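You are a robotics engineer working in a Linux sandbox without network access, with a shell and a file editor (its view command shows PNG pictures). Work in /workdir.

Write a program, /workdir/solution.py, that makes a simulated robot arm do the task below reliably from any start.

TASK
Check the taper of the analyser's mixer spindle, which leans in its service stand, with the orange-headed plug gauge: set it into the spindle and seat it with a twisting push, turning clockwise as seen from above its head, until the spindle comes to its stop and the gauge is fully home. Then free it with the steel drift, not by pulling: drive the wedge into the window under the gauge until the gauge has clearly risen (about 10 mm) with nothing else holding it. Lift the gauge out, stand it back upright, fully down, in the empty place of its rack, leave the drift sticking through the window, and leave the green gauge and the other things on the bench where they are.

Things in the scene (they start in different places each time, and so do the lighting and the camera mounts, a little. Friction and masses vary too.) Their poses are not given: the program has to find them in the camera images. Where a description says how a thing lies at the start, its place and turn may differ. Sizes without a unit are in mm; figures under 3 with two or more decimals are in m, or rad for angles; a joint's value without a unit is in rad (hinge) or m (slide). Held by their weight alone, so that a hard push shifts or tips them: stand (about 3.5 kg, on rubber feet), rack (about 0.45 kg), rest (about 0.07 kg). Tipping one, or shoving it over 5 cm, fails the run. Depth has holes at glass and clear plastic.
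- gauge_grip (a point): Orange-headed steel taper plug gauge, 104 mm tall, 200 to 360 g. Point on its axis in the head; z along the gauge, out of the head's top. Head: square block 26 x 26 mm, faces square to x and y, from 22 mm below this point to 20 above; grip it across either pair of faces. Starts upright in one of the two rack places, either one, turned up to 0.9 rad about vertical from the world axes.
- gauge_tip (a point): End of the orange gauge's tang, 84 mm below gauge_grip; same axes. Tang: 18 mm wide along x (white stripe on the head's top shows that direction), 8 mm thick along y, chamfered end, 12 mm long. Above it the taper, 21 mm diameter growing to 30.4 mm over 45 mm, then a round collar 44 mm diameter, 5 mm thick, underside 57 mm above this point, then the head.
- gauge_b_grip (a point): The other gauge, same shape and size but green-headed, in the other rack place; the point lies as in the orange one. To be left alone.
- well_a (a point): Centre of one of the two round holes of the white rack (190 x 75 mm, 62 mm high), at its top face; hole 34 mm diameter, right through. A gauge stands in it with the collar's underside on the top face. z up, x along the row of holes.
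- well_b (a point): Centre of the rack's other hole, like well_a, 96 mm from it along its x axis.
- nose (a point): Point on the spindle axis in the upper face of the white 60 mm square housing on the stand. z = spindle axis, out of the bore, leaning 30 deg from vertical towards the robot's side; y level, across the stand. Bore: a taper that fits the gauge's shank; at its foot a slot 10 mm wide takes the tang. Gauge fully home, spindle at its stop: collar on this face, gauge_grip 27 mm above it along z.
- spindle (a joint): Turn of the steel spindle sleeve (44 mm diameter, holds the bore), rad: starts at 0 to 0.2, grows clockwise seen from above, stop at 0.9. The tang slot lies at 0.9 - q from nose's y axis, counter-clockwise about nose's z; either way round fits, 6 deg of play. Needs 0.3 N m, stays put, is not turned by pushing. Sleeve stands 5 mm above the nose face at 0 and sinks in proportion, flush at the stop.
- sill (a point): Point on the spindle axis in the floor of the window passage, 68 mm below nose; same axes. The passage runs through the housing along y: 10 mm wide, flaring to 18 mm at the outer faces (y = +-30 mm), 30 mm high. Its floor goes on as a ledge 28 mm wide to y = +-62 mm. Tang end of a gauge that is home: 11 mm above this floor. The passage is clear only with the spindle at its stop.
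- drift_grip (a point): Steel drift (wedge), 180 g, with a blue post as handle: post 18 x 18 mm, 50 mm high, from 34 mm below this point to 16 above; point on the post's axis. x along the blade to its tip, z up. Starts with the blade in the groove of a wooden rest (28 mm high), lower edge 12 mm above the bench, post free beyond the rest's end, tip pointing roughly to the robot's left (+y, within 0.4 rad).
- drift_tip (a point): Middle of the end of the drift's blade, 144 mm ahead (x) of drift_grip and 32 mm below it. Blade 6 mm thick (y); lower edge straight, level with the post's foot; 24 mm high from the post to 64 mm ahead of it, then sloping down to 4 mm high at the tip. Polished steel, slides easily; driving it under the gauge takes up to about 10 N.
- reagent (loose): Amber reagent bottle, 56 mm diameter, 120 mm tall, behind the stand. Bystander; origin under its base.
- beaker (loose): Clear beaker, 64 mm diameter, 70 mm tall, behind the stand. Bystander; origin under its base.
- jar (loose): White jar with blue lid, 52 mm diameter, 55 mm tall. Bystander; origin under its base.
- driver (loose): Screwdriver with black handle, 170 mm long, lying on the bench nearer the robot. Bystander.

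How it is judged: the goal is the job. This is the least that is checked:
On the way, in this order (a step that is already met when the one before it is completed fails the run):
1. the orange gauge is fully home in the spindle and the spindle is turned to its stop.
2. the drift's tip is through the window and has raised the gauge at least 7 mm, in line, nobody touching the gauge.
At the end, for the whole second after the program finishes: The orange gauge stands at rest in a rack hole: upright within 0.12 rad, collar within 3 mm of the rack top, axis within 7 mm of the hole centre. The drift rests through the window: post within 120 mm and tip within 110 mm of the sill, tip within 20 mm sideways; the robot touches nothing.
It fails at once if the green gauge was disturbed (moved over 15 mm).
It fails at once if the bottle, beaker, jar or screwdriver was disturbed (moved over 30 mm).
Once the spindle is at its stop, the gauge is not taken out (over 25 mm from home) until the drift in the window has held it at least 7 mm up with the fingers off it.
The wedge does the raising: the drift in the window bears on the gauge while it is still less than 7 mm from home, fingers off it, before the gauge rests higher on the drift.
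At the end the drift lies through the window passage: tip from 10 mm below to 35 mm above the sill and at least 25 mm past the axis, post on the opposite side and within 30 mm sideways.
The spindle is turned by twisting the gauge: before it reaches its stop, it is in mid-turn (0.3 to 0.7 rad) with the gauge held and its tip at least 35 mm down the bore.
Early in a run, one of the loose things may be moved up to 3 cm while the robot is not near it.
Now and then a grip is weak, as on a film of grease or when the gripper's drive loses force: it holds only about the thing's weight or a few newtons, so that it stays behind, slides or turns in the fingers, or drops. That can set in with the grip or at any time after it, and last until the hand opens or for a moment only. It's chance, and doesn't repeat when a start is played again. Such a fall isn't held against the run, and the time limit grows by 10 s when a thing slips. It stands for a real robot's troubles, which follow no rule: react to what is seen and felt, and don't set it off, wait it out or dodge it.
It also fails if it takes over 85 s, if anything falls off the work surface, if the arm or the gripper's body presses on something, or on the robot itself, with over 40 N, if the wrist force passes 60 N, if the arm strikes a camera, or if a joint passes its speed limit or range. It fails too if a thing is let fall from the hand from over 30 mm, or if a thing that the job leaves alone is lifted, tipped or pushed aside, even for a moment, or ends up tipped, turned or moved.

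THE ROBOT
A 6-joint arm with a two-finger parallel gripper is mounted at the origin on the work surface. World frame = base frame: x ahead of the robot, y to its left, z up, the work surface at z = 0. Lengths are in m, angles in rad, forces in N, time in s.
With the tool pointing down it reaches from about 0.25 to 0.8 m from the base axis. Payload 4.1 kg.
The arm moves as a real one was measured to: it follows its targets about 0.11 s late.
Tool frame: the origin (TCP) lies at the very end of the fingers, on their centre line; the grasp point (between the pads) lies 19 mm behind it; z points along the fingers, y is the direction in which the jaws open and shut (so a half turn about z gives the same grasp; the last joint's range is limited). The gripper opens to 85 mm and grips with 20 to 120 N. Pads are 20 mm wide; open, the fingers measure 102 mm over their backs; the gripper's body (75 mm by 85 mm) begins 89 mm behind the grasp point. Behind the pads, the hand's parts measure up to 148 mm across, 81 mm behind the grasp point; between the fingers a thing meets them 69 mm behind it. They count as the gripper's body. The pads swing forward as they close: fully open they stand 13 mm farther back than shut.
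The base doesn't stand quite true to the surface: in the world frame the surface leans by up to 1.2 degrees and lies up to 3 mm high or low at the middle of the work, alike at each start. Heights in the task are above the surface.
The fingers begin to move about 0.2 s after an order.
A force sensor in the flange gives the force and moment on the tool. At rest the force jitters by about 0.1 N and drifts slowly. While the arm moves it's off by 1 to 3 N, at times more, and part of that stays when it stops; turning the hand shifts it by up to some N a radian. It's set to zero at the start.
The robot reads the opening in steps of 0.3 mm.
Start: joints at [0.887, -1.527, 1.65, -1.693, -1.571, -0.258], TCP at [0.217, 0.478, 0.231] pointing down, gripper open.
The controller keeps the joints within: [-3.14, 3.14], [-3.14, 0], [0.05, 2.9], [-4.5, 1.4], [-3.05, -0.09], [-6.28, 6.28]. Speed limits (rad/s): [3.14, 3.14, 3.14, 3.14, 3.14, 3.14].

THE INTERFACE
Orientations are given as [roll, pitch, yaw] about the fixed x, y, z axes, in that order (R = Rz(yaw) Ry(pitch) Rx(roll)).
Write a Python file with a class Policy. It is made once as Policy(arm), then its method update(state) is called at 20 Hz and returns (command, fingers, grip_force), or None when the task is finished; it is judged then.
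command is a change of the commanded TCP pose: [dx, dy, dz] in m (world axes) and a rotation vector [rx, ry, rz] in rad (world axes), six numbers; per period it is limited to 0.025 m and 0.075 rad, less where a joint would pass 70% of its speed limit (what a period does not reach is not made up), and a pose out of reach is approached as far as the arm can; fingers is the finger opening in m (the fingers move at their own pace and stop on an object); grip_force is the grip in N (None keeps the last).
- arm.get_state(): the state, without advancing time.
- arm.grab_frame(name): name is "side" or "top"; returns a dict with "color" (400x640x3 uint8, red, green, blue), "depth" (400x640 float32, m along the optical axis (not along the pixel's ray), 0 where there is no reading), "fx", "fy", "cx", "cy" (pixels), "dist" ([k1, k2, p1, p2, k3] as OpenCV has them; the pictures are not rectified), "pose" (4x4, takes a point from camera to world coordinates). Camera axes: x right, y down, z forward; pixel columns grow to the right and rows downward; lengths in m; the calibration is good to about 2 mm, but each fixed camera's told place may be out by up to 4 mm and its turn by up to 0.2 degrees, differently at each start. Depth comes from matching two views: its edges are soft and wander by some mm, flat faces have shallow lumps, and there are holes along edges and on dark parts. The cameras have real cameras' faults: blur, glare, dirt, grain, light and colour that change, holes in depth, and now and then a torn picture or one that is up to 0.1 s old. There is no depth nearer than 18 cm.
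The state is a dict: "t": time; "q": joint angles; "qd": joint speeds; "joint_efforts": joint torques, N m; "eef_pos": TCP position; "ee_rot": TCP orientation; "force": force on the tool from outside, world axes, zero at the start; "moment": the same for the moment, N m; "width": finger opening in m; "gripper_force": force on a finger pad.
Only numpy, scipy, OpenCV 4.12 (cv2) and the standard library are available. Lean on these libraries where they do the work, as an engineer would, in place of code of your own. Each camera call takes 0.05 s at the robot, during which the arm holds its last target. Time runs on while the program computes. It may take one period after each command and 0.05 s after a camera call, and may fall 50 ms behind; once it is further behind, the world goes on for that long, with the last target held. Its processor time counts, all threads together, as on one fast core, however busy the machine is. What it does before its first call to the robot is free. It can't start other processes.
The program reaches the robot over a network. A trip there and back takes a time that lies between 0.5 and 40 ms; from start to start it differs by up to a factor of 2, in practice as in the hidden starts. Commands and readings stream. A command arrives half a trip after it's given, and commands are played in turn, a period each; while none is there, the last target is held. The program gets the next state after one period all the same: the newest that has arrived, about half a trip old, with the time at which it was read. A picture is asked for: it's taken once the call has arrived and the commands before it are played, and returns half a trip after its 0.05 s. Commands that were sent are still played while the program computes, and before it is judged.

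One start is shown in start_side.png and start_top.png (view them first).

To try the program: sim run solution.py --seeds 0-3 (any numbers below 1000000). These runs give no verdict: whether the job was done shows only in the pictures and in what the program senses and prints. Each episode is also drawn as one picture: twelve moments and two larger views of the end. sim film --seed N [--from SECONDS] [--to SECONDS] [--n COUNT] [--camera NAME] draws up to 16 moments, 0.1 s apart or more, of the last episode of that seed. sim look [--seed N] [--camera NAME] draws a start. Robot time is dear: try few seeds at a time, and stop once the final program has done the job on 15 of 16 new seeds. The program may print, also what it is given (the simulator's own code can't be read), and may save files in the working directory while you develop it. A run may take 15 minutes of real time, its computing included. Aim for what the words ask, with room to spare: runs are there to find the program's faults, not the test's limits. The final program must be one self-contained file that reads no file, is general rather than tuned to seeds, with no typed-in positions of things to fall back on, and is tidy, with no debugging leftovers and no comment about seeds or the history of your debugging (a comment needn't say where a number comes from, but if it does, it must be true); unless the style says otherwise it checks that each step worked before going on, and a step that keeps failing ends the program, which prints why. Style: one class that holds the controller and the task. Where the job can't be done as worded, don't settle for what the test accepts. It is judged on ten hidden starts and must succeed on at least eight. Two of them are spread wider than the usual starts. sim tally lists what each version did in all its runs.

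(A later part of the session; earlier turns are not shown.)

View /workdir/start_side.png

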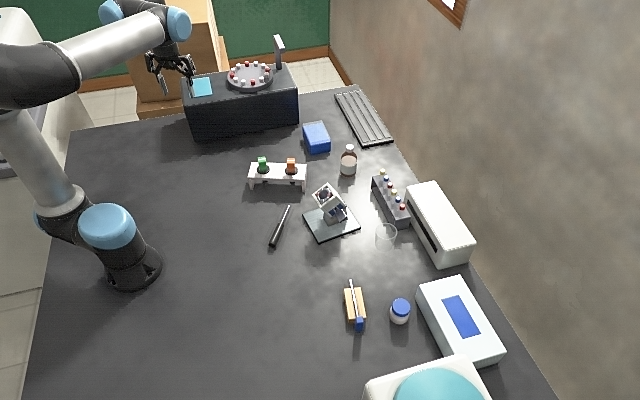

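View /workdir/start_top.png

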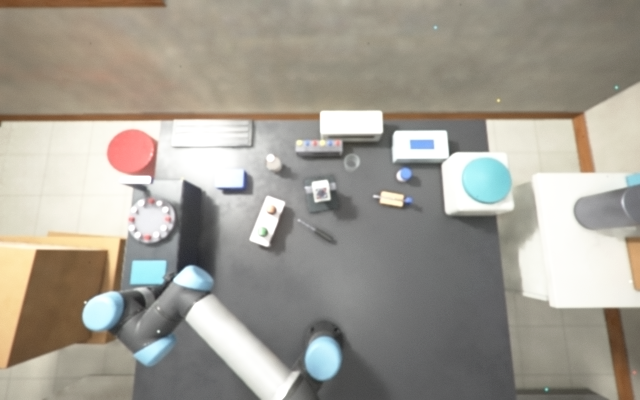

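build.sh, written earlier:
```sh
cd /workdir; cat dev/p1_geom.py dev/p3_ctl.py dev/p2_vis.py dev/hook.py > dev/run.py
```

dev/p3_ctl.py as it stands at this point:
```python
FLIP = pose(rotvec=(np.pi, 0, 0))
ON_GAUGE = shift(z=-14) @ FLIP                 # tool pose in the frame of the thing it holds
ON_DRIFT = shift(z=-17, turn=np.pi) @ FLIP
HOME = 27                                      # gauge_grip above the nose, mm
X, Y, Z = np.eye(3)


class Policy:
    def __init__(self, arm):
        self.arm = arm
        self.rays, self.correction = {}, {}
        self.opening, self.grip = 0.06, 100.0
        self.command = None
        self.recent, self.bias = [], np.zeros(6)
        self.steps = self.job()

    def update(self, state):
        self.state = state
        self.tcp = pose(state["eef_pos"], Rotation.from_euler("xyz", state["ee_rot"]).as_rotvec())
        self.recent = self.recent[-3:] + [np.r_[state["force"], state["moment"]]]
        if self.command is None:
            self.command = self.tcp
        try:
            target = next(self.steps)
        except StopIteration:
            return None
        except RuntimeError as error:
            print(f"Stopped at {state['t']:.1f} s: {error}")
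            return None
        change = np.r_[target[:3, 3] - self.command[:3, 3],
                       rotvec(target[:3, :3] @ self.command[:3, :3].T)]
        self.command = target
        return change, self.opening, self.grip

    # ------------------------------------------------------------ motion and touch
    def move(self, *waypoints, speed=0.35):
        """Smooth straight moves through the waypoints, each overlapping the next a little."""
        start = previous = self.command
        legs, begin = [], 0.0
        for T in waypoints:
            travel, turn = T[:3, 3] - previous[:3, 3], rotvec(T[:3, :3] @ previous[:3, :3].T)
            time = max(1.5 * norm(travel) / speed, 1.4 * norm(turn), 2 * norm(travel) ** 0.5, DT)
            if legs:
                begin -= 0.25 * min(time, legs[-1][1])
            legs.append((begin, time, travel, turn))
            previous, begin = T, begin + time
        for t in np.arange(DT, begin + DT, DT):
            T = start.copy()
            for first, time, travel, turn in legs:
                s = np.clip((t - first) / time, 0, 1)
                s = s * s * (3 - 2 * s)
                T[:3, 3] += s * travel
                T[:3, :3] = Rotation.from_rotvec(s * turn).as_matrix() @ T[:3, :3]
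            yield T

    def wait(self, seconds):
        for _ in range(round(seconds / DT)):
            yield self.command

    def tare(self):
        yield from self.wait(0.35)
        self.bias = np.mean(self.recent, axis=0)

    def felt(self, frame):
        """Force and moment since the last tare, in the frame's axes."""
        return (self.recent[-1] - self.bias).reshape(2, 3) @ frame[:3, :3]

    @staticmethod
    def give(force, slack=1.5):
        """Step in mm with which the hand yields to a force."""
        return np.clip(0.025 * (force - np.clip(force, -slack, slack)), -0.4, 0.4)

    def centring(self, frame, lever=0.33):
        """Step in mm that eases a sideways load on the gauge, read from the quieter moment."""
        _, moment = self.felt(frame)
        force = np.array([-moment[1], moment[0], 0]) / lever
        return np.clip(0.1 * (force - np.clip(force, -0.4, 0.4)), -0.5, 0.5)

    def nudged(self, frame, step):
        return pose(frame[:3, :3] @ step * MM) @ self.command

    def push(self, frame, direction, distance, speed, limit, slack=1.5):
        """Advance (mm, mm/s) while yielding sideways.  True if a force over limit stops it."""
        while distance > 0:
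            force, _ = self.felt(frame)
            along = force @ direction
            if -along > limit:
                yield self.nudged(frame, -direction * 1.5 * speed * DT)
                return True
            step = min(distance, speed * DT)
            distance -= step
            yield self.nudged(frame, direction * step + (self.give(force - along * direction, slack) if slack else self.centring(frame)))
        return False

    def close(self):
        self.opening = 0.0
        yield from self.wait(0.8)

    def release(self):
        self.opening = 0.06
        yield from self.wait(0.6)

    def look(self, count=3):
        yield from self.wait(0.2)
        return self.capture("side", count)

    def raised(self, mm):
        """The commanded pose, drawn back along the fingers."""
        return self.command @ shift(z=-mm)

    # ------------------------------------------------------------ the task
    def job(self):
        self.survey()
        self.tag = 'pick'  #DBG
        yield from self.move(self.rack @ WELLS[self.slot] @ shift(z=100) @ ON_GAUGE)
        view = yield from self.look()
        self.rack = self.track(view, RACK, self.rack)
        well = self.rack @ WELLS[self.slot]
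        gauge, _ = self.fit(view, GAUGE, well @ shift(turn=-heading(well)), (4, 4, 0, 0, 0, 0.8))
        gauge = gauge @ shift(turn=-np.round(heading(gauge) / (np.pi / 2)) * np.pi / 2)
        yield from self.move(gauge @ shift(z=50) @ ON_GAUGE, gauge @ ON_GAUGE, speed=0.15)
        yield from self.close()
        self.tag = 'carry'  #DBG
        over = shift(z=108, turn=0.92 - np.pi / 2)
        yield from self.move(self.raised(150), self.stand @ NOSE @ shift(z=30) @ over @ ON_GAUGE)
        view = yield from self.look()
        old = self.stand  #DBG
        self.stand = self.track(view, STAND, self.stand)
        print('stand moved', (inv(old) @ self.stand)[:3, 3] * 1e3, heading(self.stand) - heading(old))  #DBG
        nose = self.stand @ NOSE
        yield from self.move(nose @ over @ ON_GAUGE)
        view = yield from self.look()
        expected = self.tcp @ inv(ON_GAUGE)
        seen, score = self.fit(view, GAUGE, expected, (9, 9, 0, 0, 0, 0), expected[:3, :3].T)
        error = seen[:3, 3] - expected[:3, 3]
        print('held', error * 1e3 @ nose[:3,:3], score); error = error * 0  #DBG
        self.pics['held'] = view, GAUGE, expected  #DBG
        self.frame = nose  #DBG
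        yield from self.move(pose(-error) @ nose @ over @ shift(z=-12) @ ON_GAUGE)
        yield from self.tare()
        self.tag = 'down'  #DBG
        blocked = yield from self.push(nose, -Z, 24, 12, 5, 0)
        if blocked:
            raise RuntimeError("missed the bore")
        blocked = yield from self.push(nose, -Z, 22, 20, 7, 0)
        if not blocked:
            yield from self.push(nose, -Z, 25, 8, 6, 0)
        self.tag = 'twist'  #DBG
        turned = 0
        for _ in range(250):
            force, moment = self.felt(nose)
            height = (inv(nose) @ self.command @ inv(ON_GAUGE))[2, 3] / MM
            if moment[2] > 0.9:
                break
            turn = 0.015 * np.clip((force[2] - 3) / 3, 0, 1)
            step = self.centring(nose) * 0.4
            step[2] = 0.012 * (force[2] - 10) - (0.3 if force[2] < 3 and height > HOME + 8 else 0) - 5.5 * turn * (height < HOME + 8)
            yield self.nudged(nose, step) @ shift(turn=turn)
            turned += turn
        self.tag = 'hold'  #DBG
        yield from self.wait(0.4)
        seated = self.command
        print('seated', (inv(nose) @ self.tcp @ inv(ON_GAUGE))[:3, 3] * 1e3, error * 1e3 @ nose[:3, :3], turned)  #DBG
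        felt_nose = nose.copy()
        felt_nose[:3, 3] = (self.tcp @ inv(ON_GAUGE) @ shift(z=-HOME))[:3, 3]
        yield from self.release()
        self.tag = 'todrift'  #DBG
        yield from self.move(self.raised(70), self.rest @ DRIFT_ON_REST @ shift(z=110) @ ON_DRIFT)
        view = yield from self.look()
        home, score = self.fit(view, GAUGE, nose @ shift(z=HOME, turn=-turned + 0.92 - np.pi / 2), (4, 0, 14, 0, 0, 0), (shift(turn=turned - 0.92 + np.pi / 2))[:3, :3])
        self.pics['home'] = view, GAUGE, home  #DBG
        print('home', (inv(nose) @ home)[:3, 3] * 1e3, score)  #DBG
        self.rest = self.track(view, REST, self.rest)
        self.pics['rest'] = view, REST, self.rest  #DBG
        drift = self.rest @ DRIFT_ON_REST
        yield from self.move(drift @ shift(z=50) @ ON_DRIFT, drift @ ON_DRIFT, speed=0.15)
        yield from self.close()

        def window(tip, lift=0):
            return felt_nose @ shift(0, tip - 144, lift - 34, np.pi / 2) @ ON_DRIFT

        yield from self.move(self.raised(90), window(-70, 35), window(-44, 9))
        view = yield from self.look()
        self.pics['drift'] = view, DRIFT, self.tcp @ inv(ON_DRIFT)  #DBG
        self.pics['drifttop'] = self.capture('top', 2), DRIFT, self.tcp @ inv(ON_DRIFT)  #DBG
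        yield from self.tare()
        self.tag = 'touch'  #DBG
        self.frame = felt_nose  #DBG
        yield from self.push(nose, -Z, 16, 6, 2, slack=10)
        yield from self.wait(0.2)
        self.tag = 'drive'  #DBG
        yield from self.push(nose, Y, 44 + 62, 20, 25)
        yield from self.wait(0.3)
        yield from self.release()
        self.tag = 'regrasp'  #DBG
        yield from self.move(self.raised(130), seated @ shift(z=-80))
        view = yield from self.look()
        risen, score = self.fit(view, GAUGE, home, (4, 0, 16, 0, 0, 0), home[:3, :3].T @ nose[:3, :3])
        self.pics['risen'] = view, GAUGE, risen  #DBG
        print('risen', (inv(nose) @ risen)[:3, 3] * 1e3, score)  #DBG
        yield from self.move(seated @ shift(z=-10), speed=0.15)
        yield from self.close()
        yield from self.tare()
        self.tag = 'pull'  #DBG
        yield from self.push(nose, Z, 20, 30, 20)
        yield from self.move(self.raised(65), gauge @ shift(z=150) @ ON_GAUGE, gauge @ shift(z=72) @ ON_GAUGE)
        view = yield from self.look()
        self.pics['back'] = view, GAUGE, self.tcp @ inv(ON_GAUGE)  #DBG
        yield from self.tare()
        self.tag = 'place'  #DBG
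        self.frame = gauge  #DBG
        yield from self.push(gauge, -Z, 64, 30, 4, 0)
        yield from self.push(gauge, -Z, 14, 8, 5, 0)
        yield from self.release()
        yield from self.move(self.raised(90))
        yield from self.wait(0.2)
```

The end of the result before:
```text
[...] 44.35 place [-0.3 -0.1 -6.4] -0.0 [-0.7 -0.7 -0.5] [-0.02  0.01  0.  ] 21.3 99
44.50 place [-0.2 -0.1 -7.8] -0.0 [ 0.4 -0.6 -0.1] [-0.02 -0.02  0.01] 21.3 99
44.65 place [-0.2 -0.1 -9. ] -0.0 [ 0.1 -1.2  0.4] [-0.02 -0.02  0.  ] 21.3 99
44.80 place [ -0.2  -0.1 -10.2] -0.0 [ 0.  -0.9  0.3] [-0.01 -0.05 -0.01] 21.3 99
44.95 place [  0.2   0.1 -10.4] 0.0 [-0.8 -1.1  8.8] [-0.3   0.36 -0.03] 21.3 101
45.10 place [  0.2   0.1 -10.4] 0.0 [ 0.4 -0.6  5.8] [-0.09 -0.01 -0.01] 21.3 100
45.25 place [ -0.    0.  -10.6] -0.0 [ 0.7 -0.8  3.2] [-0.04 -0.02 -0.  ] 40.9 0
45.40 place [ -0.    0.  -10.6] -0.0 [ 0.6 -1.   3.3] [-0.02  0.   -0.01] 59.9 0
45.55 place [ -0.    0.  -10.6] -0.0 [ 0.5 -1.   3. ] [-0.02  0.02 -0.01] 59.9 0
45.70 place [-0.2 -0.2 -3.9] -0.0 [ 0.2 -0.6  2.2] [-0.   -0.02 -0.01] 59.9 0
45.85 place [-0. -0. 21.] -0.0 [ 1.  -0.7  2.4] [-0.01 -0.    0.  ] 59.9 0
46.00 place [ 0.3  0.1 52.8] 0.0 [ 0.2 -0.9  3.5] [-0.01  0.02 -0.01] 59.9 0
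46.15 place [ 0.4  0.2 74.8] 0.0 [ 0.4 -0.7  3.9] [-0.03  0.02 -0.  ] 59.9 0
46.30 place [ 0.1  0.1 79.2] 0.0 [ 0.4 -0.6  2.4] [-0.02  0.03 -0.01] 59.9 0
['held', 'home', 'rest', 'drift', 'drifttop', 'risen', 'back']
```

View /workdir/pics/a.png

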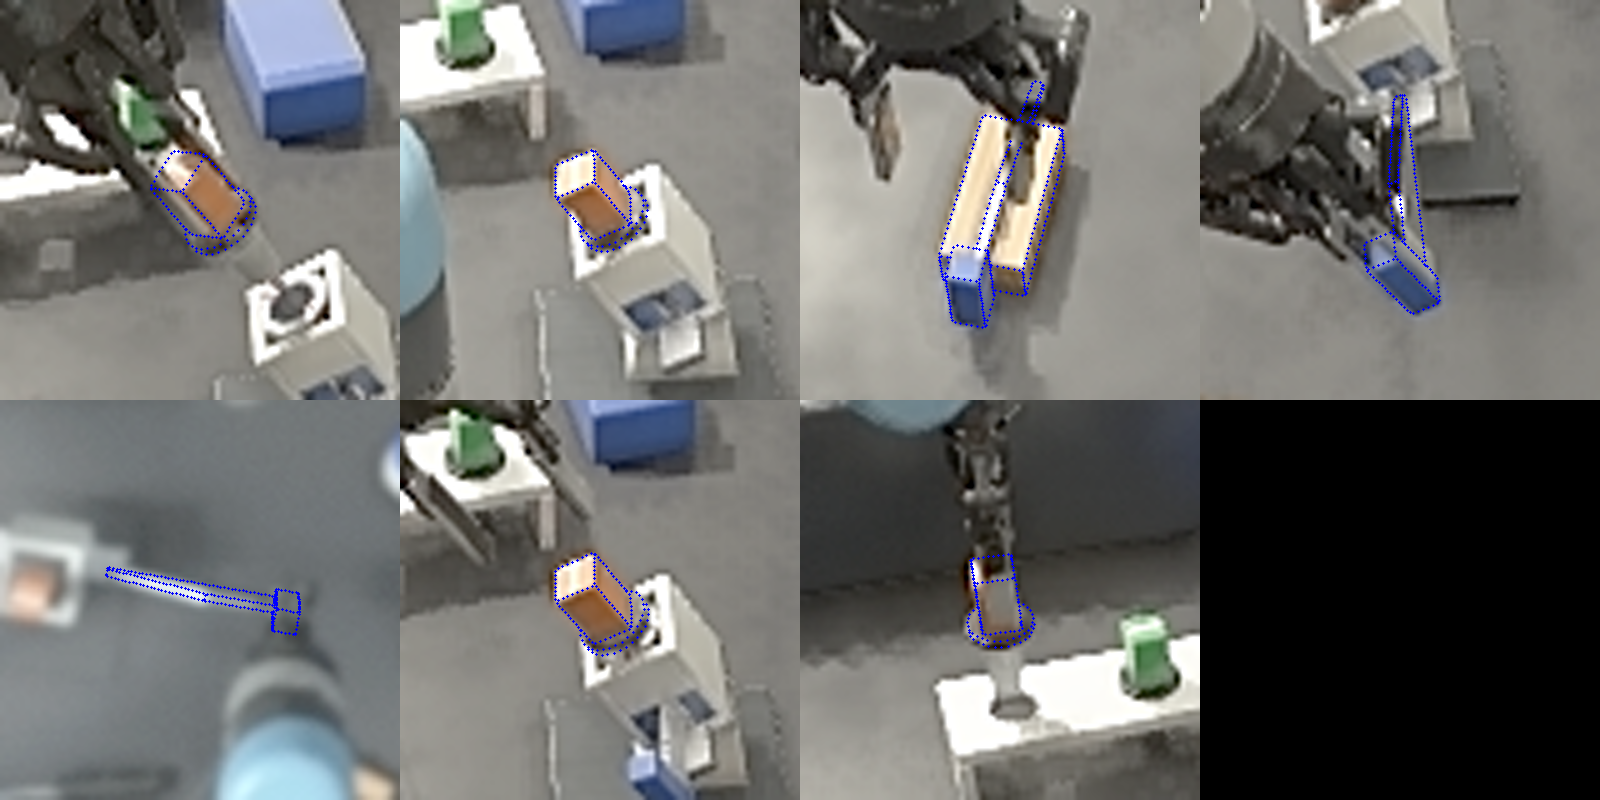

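```bash
cd /workdir; python3 - <<'E'
s=open('dev/p3_ctl.py').read()
s=s.replace('''        yield from self.close()
        self.tag = 'carry'  #DBG
''','''        self.pics['pick'] = view, GAUGE, gauge  #DBG
        yield from self.close()
        for sign in (1, -1, 1, -1):
            excess = self.state['width'] / MM + 0.047 * self.state['gripper_force'] - 26
            print('grip', heading(gauge), excess, self.state['gripper_force'])  #DBG
            if excess < 1.2:
                break
            self.opening = 0.045
            yield from self.wait(0.4)
            gauge = gauge @ shift(turn=sign * excess / 24)
            yield from self.move(gauge @ ON_GAUGE)
            yield from self.close()
        self.tag = 'carry'  #DBG
''')
s=s.replace("moment[2] > 0.9","moment[2] > 0.7").replace("        yield from self.wait(0.4)\n        seated","        yield from self.wait(0.2)\n        yield from self.move(self.command @ shift(turn=-0.1))\n        yield from self.wait(0.2)\n        seated")
s=s.replace("44 + 62, 20, 25","44 + 68, 20, 25")
s=s.replace("        print('risen'","        post, sc = self.fit(view, DRIFT[:1], nose @ shift(0, 68 - 144, -34, np.pi / 2), (12, 4, 0, 0, 0, 0)); print('post', (inv(nose) @ post)[:3, 3] * 1e3, sc); self.pics['post'] = view, DRIFT[:1], post  #DBG\n        print('risen'")
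s=s.replace("        self.pics['drifttop'] = self.capture('top', 2), DRIFT, self.tcp @ inv(ON_DRIFT)  #DBG\n","")
open('dev/p3_ctl.py','w').write(s)
E
sh dev/build.sh; time sim run dev/run.py --seeds 1-8 | grep -v '^    \(stand 0\|rack\|drift\) \?'
```

```text
seed 1: ran (48.31 s, 1.32 s of it while the program computed)
  peaks (forces smoothed over 0.04 s; joint_speed as a share of its limit): {'wrist_N': 18.22, 'joint_speed': 0.36}
  printed:
    grip -0.007502223453929819 0.5026715271547424 99.09939419478178
    stand moved [ 20.91 -14.06   0.  ] 0.004687664541710268
    held [ 0.3  -2.35 -0.15] 2.1424372
    seated [ 0.34 -1.98 32.46] [0. 0. 0.] 1.2533969062215158
    home [0.13 0.   8.81] 0.9984347
    post [ -4.12 -65.5  -34.  ] 1.8852036
    risen [-1.   -0.   11.62] 1.8234375
    /workdir/data/run002.pkl
seed 2: ran (48.28 s, 1.48 s of it while the program computed)
  peaks (forces smoothed over 0.04 s; joint_speed as a share of its limit): {'wrist_N': 18.26, 'joint_speed': 0.41}
  printed:
    grip -0.6107619051577143 0.5099643981456765 99.25456166267395
    stand moved [13.03 12.37 -0.  ] -0.000937487606235049
    held [ 1.43  5.97 -0.95] 2.3879218
    seated [-4.78 -6.61 27.99] [0. 0. 0.] 1.2149999999999994
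    home [ 1.87  0.   24.56] 2.056936
    post [  1.38 -85.19 -34.  ] 2.059465
    risen [-0.75  0.   36.19] 2.0607328
    /workdir/data/run002.pkl
seed 3: ran (48.73 s, 1.43 s of it while the program computed)
  peaks (forces smoothed over 0.04 s; joint_speed as a share of its limit): {'wrist_N': 15.24, 'joint_speed': 0.42}
  printed:
    grip -0.46499275107192833 0.7721517038792385 99.364929869771
    stand moved [21.66 -4.88  0.  ] 0.002812523427687036
    held [-1.64  1.22  0.96] 2.3811784
    seated [-1.4  -0.04 25.44] [0. 0. 0.] 1.2299999999999993
    home [-1.5  -0.   44.44] 0.97687435
    post [ -0.38 -77.88 -34.  ] 2.1834803
    risen [-1.75  0.   41.25] 2.0920591
    /workdir/data/run002.pkl
seed 4: stopped at 31.92 s: the force at the wrist passed 60 N (31.92 s, 1.43 s of it while the program computed)
  peaks (forces smoothed over 0.04 s; joint_speed as a share of its limit): {'wrist_N': 61.35, 'joint_speed': 0.28}
  printed:
    grip -0.17250549988431996 0.07629109415412216 13.474278599023819
    stand moved [19.22 -5.72  0.  ] -0.0018748950632274664
    held [-4.39 12.11  2.39] 1.52013
    seated [-0.02  1.55 -2.91] [0. 0. 0.] 0.0
    home [ 4.62  0.   16.87] 1.249168
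seed 5: ran (49.39 s, 1.36 s of it while the program computed)
  peaks (forces smoothed over 0.04 s; joint_speed as a share of its limit): {'wrist_N': 19.05, 'joint_speed': 0.46}
  printed:
    grip -0.5732642420452062 0.4919425338646377 98.87111774180084
    stand moved [-26.91   9.66   0.  ] 0.0
    held [-1.87 -0.94  1.13] 1.752762
    seated [ 0.04  0.7  25.52] [0. 0. 0.] 1.2449999999999992
    home [-4.5   0.   40.31] 1.1319169
    post [  0.25 -79.19 -34.  ] 1.9924147
    risen [-0.25  0.   36.19] 1.9236745
    /workdir/data/run002.pkl
seed 6: ran (49.08 s, 1.38 s of it while the program computed)
  peaks (forces smoothed over 0.04 s; joint_speed as a share of its limit): {'wrist_N': 20.04, 'joint_speed': 0.38}
  printed:
    grip -0.15751736471738068 0.5033744115495224 99.1143491819048
    stand moved [23.63 -0.28  0.  ] -0.002812579355912642
    held [-0.48  1.64  0.26] 1.6210554
    seated [-0.54  1.89 24.68] [0. 0. 0.] 1.2516232999571084
    home [ 1.13  0.   26.44] 2.0789375
    post [ -5.37 -60.06 -34.  ] 1.5049113
    risen [ 0.63  0.   19.88] 1.505716
    /workdir/data/run003.pkl
seed 7: ran (51.11 s, 1.32 s of it while the program computed)
  peaks (forces smoothed over 0.04 s; joint_speed as a share of its limit): {'wrist_N': 18.69, 'joint_speed': 0.34}
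  printed:
    grip -0.007519140924803096 0.4864891994438949 98.7550893498701
    stand moved [-13.12  -9.09  -0.  ] 0.010312558469705857
    held [-0.81  1.79  0.45] 2.2062223
    seated [ 1.28  2.81 24.33] [0. 0. 0.] 1.2647596567759491
    home [ 0.87  0.   26.81] 2.1238863
    post [  0.   -76.56 -34.  ] 1.9462714
    risen [-2.87  0.   41.06] 1.9677821
    /workdir/data/run003.pkl
seed 8: stopped at 31.60 s: the force at the wrist passed 60 N (31.6 s, 1.38 s of it while the program computed)
  peaks (forces smoothed over 0.04 s; joint_speed as a share of its limit): {'wrist_N': 60.64, 'joint_speed': 0.41}
  printed:
    grip -0.292494714402338 0.5130435490608214 99.32007551193237
    stand moved [15.56  1.31  0.  ] -0.0037502504280679944
    held [-1.99  4.79  1.14] 2.021246
    seated [-0.03  2.29 -3.07] [0. 0. 0.] 0.0
    home [ 3.5  -0.   34.69] 1.2634963
seed 1 drawn, picture: /workdir/pics/film_23_1.png
seed 2 drawn, picture: /workdir/pics/film_23_2.png
seed 3 drawn, picture: /workdir/pics/film_23_3.png
seed 4 drawn, picture: /workdir/pics/film_23_4.png
seed 5 drawn, picture: /workdir/pics/film_23_5.png
seed 6 drawn, picture: /workdir/pics/film_23_6.png
seed 7 drawn, picture: /workdir/pics/film_23_7.png
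seed 8 drawn, picture: /workdir/pics/film_23_8.png
8 run

real	2m54.734s
user	0m0.029s
sys	0m0.013s
```

```bash
cd /workdir; sim film --seed 4 --from 4.5 --to 12 --n 12; sim film --seed 8 --from 4.5 --to 12 --n 12; ls -t pics | head -3
```

View /workdir/pics/film_23_4.png

View /workdir/pics/film_23_8.png

View /workdir/pics/film_23_1.png

View /workdir/pics/film_23_6.png

```text
picture: /workdir/pics/part_0_4.png
picture: /workdir/pics/part_1_8.png
part_1_8.png
part_0_4.png
film_23_8.png
```

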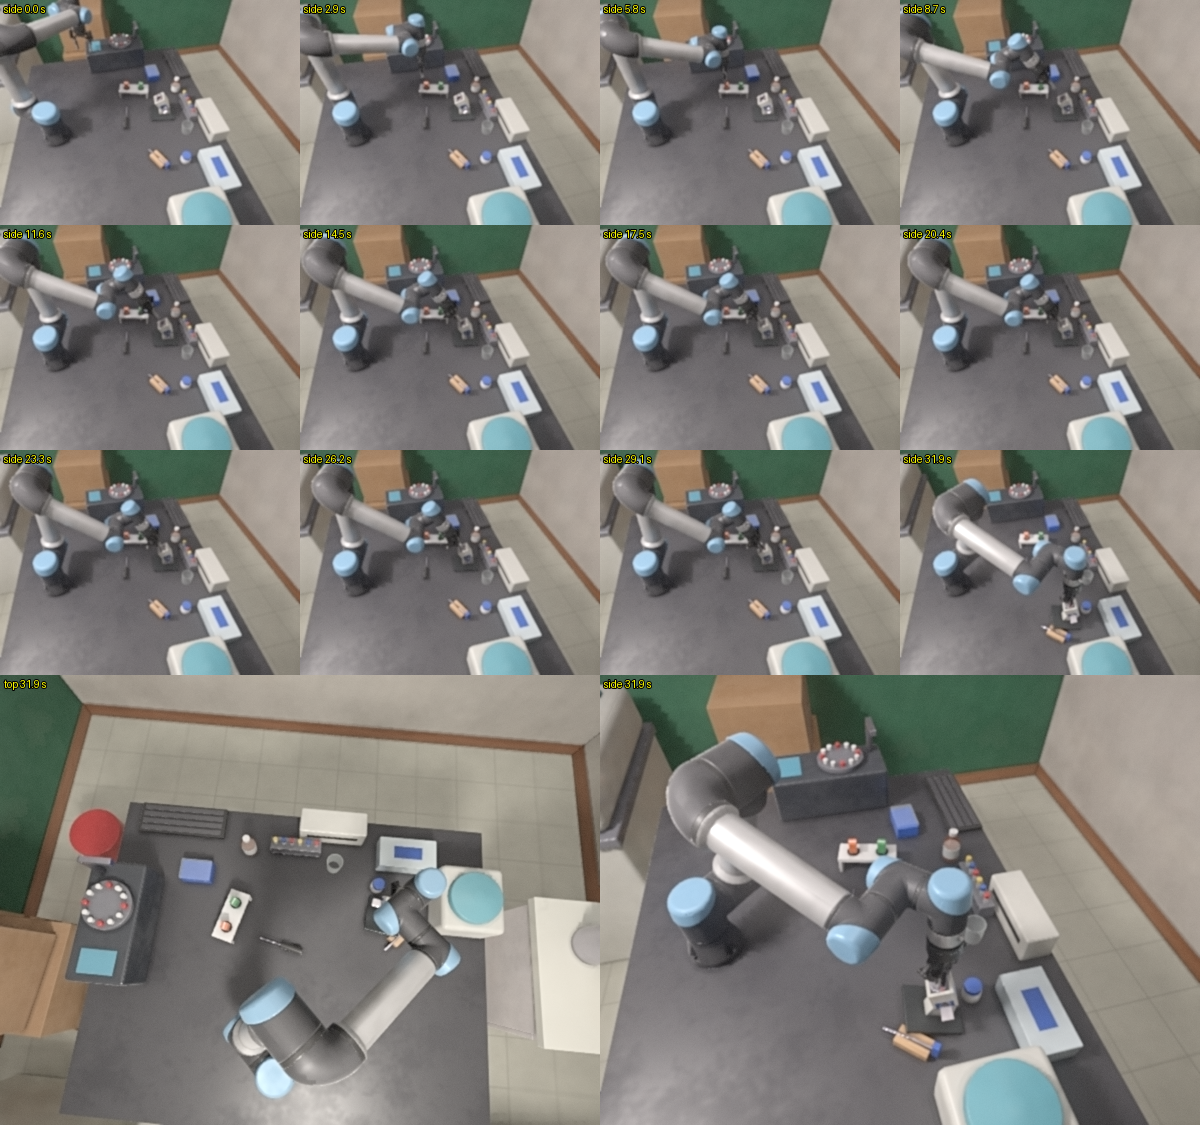

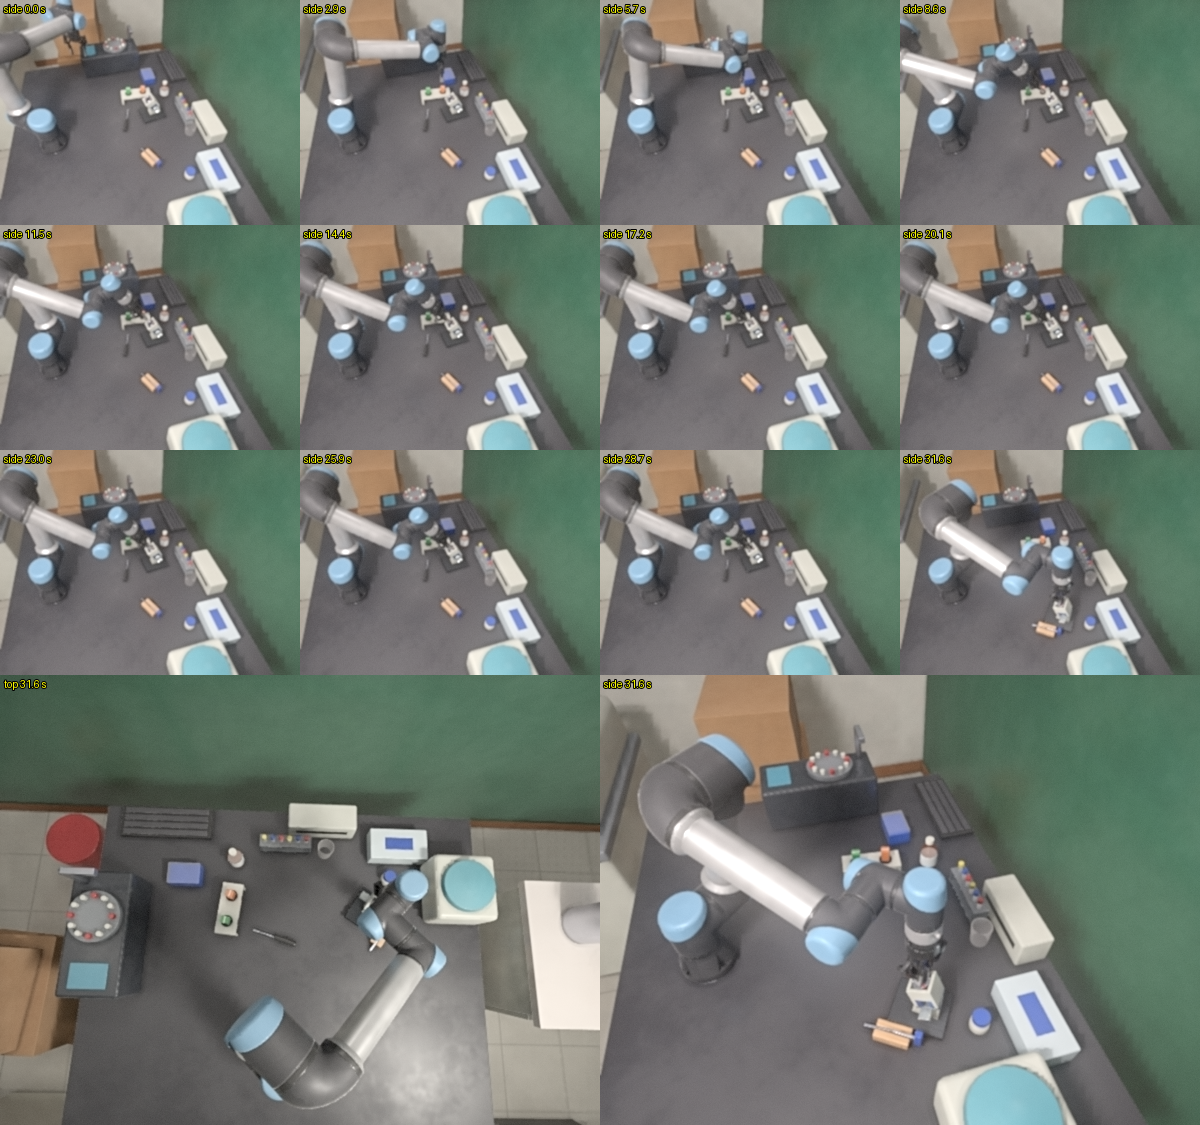

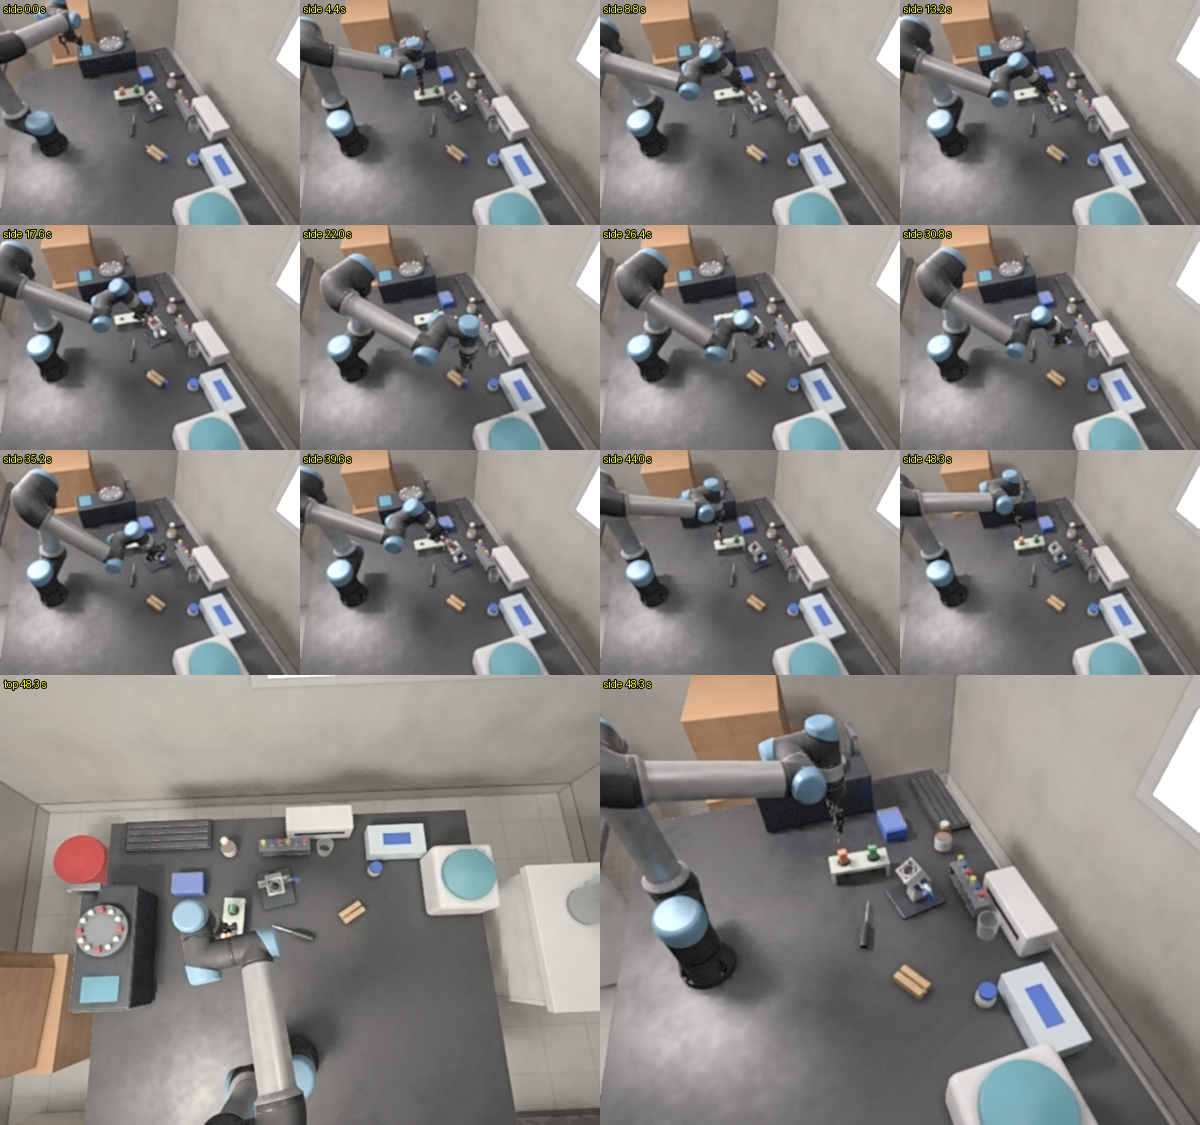

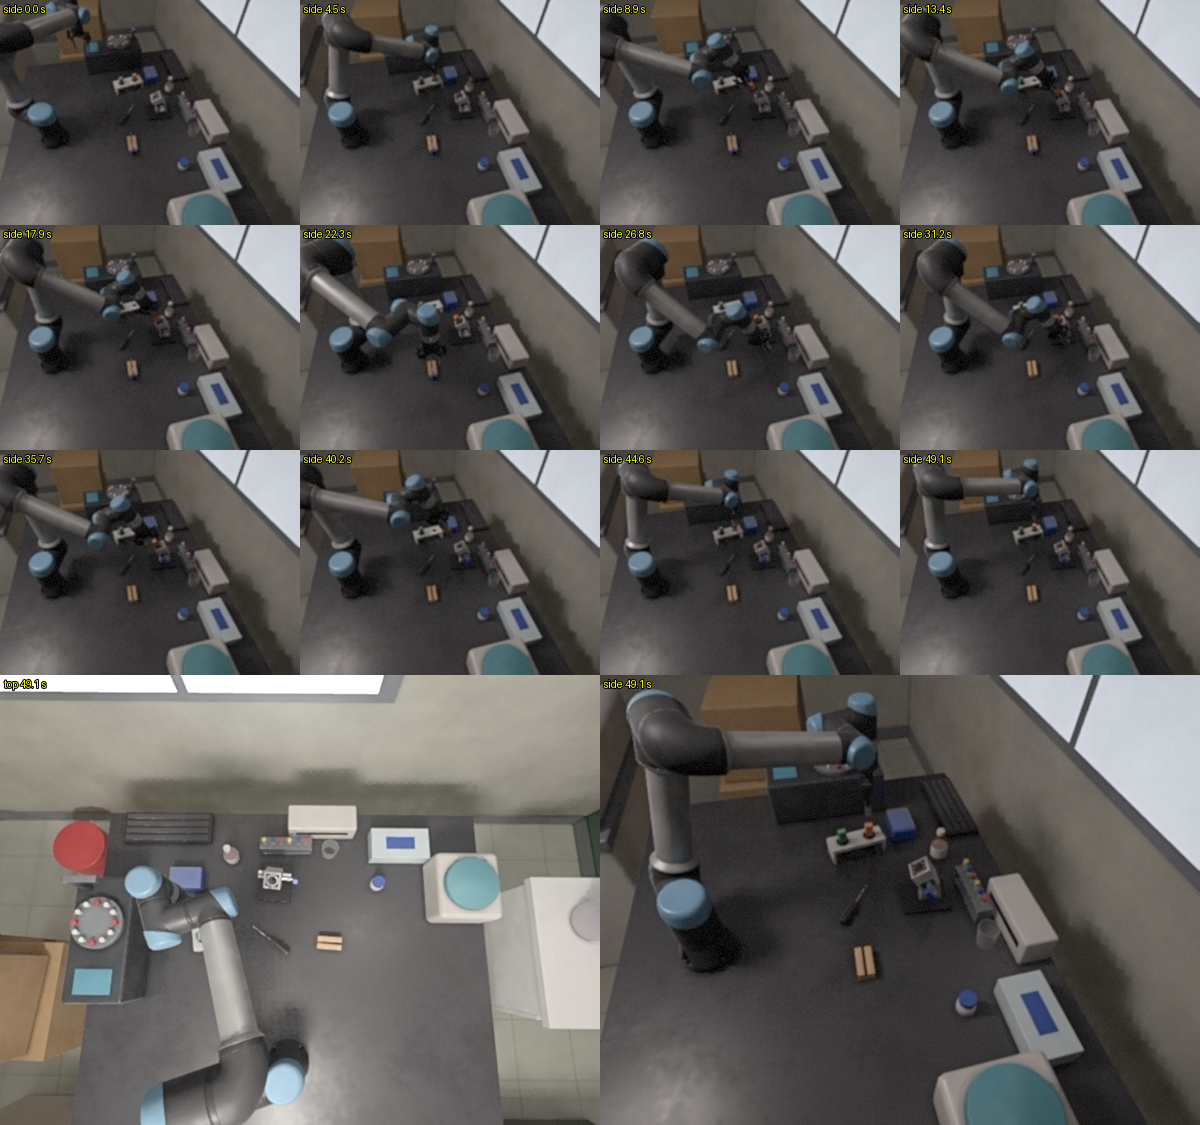

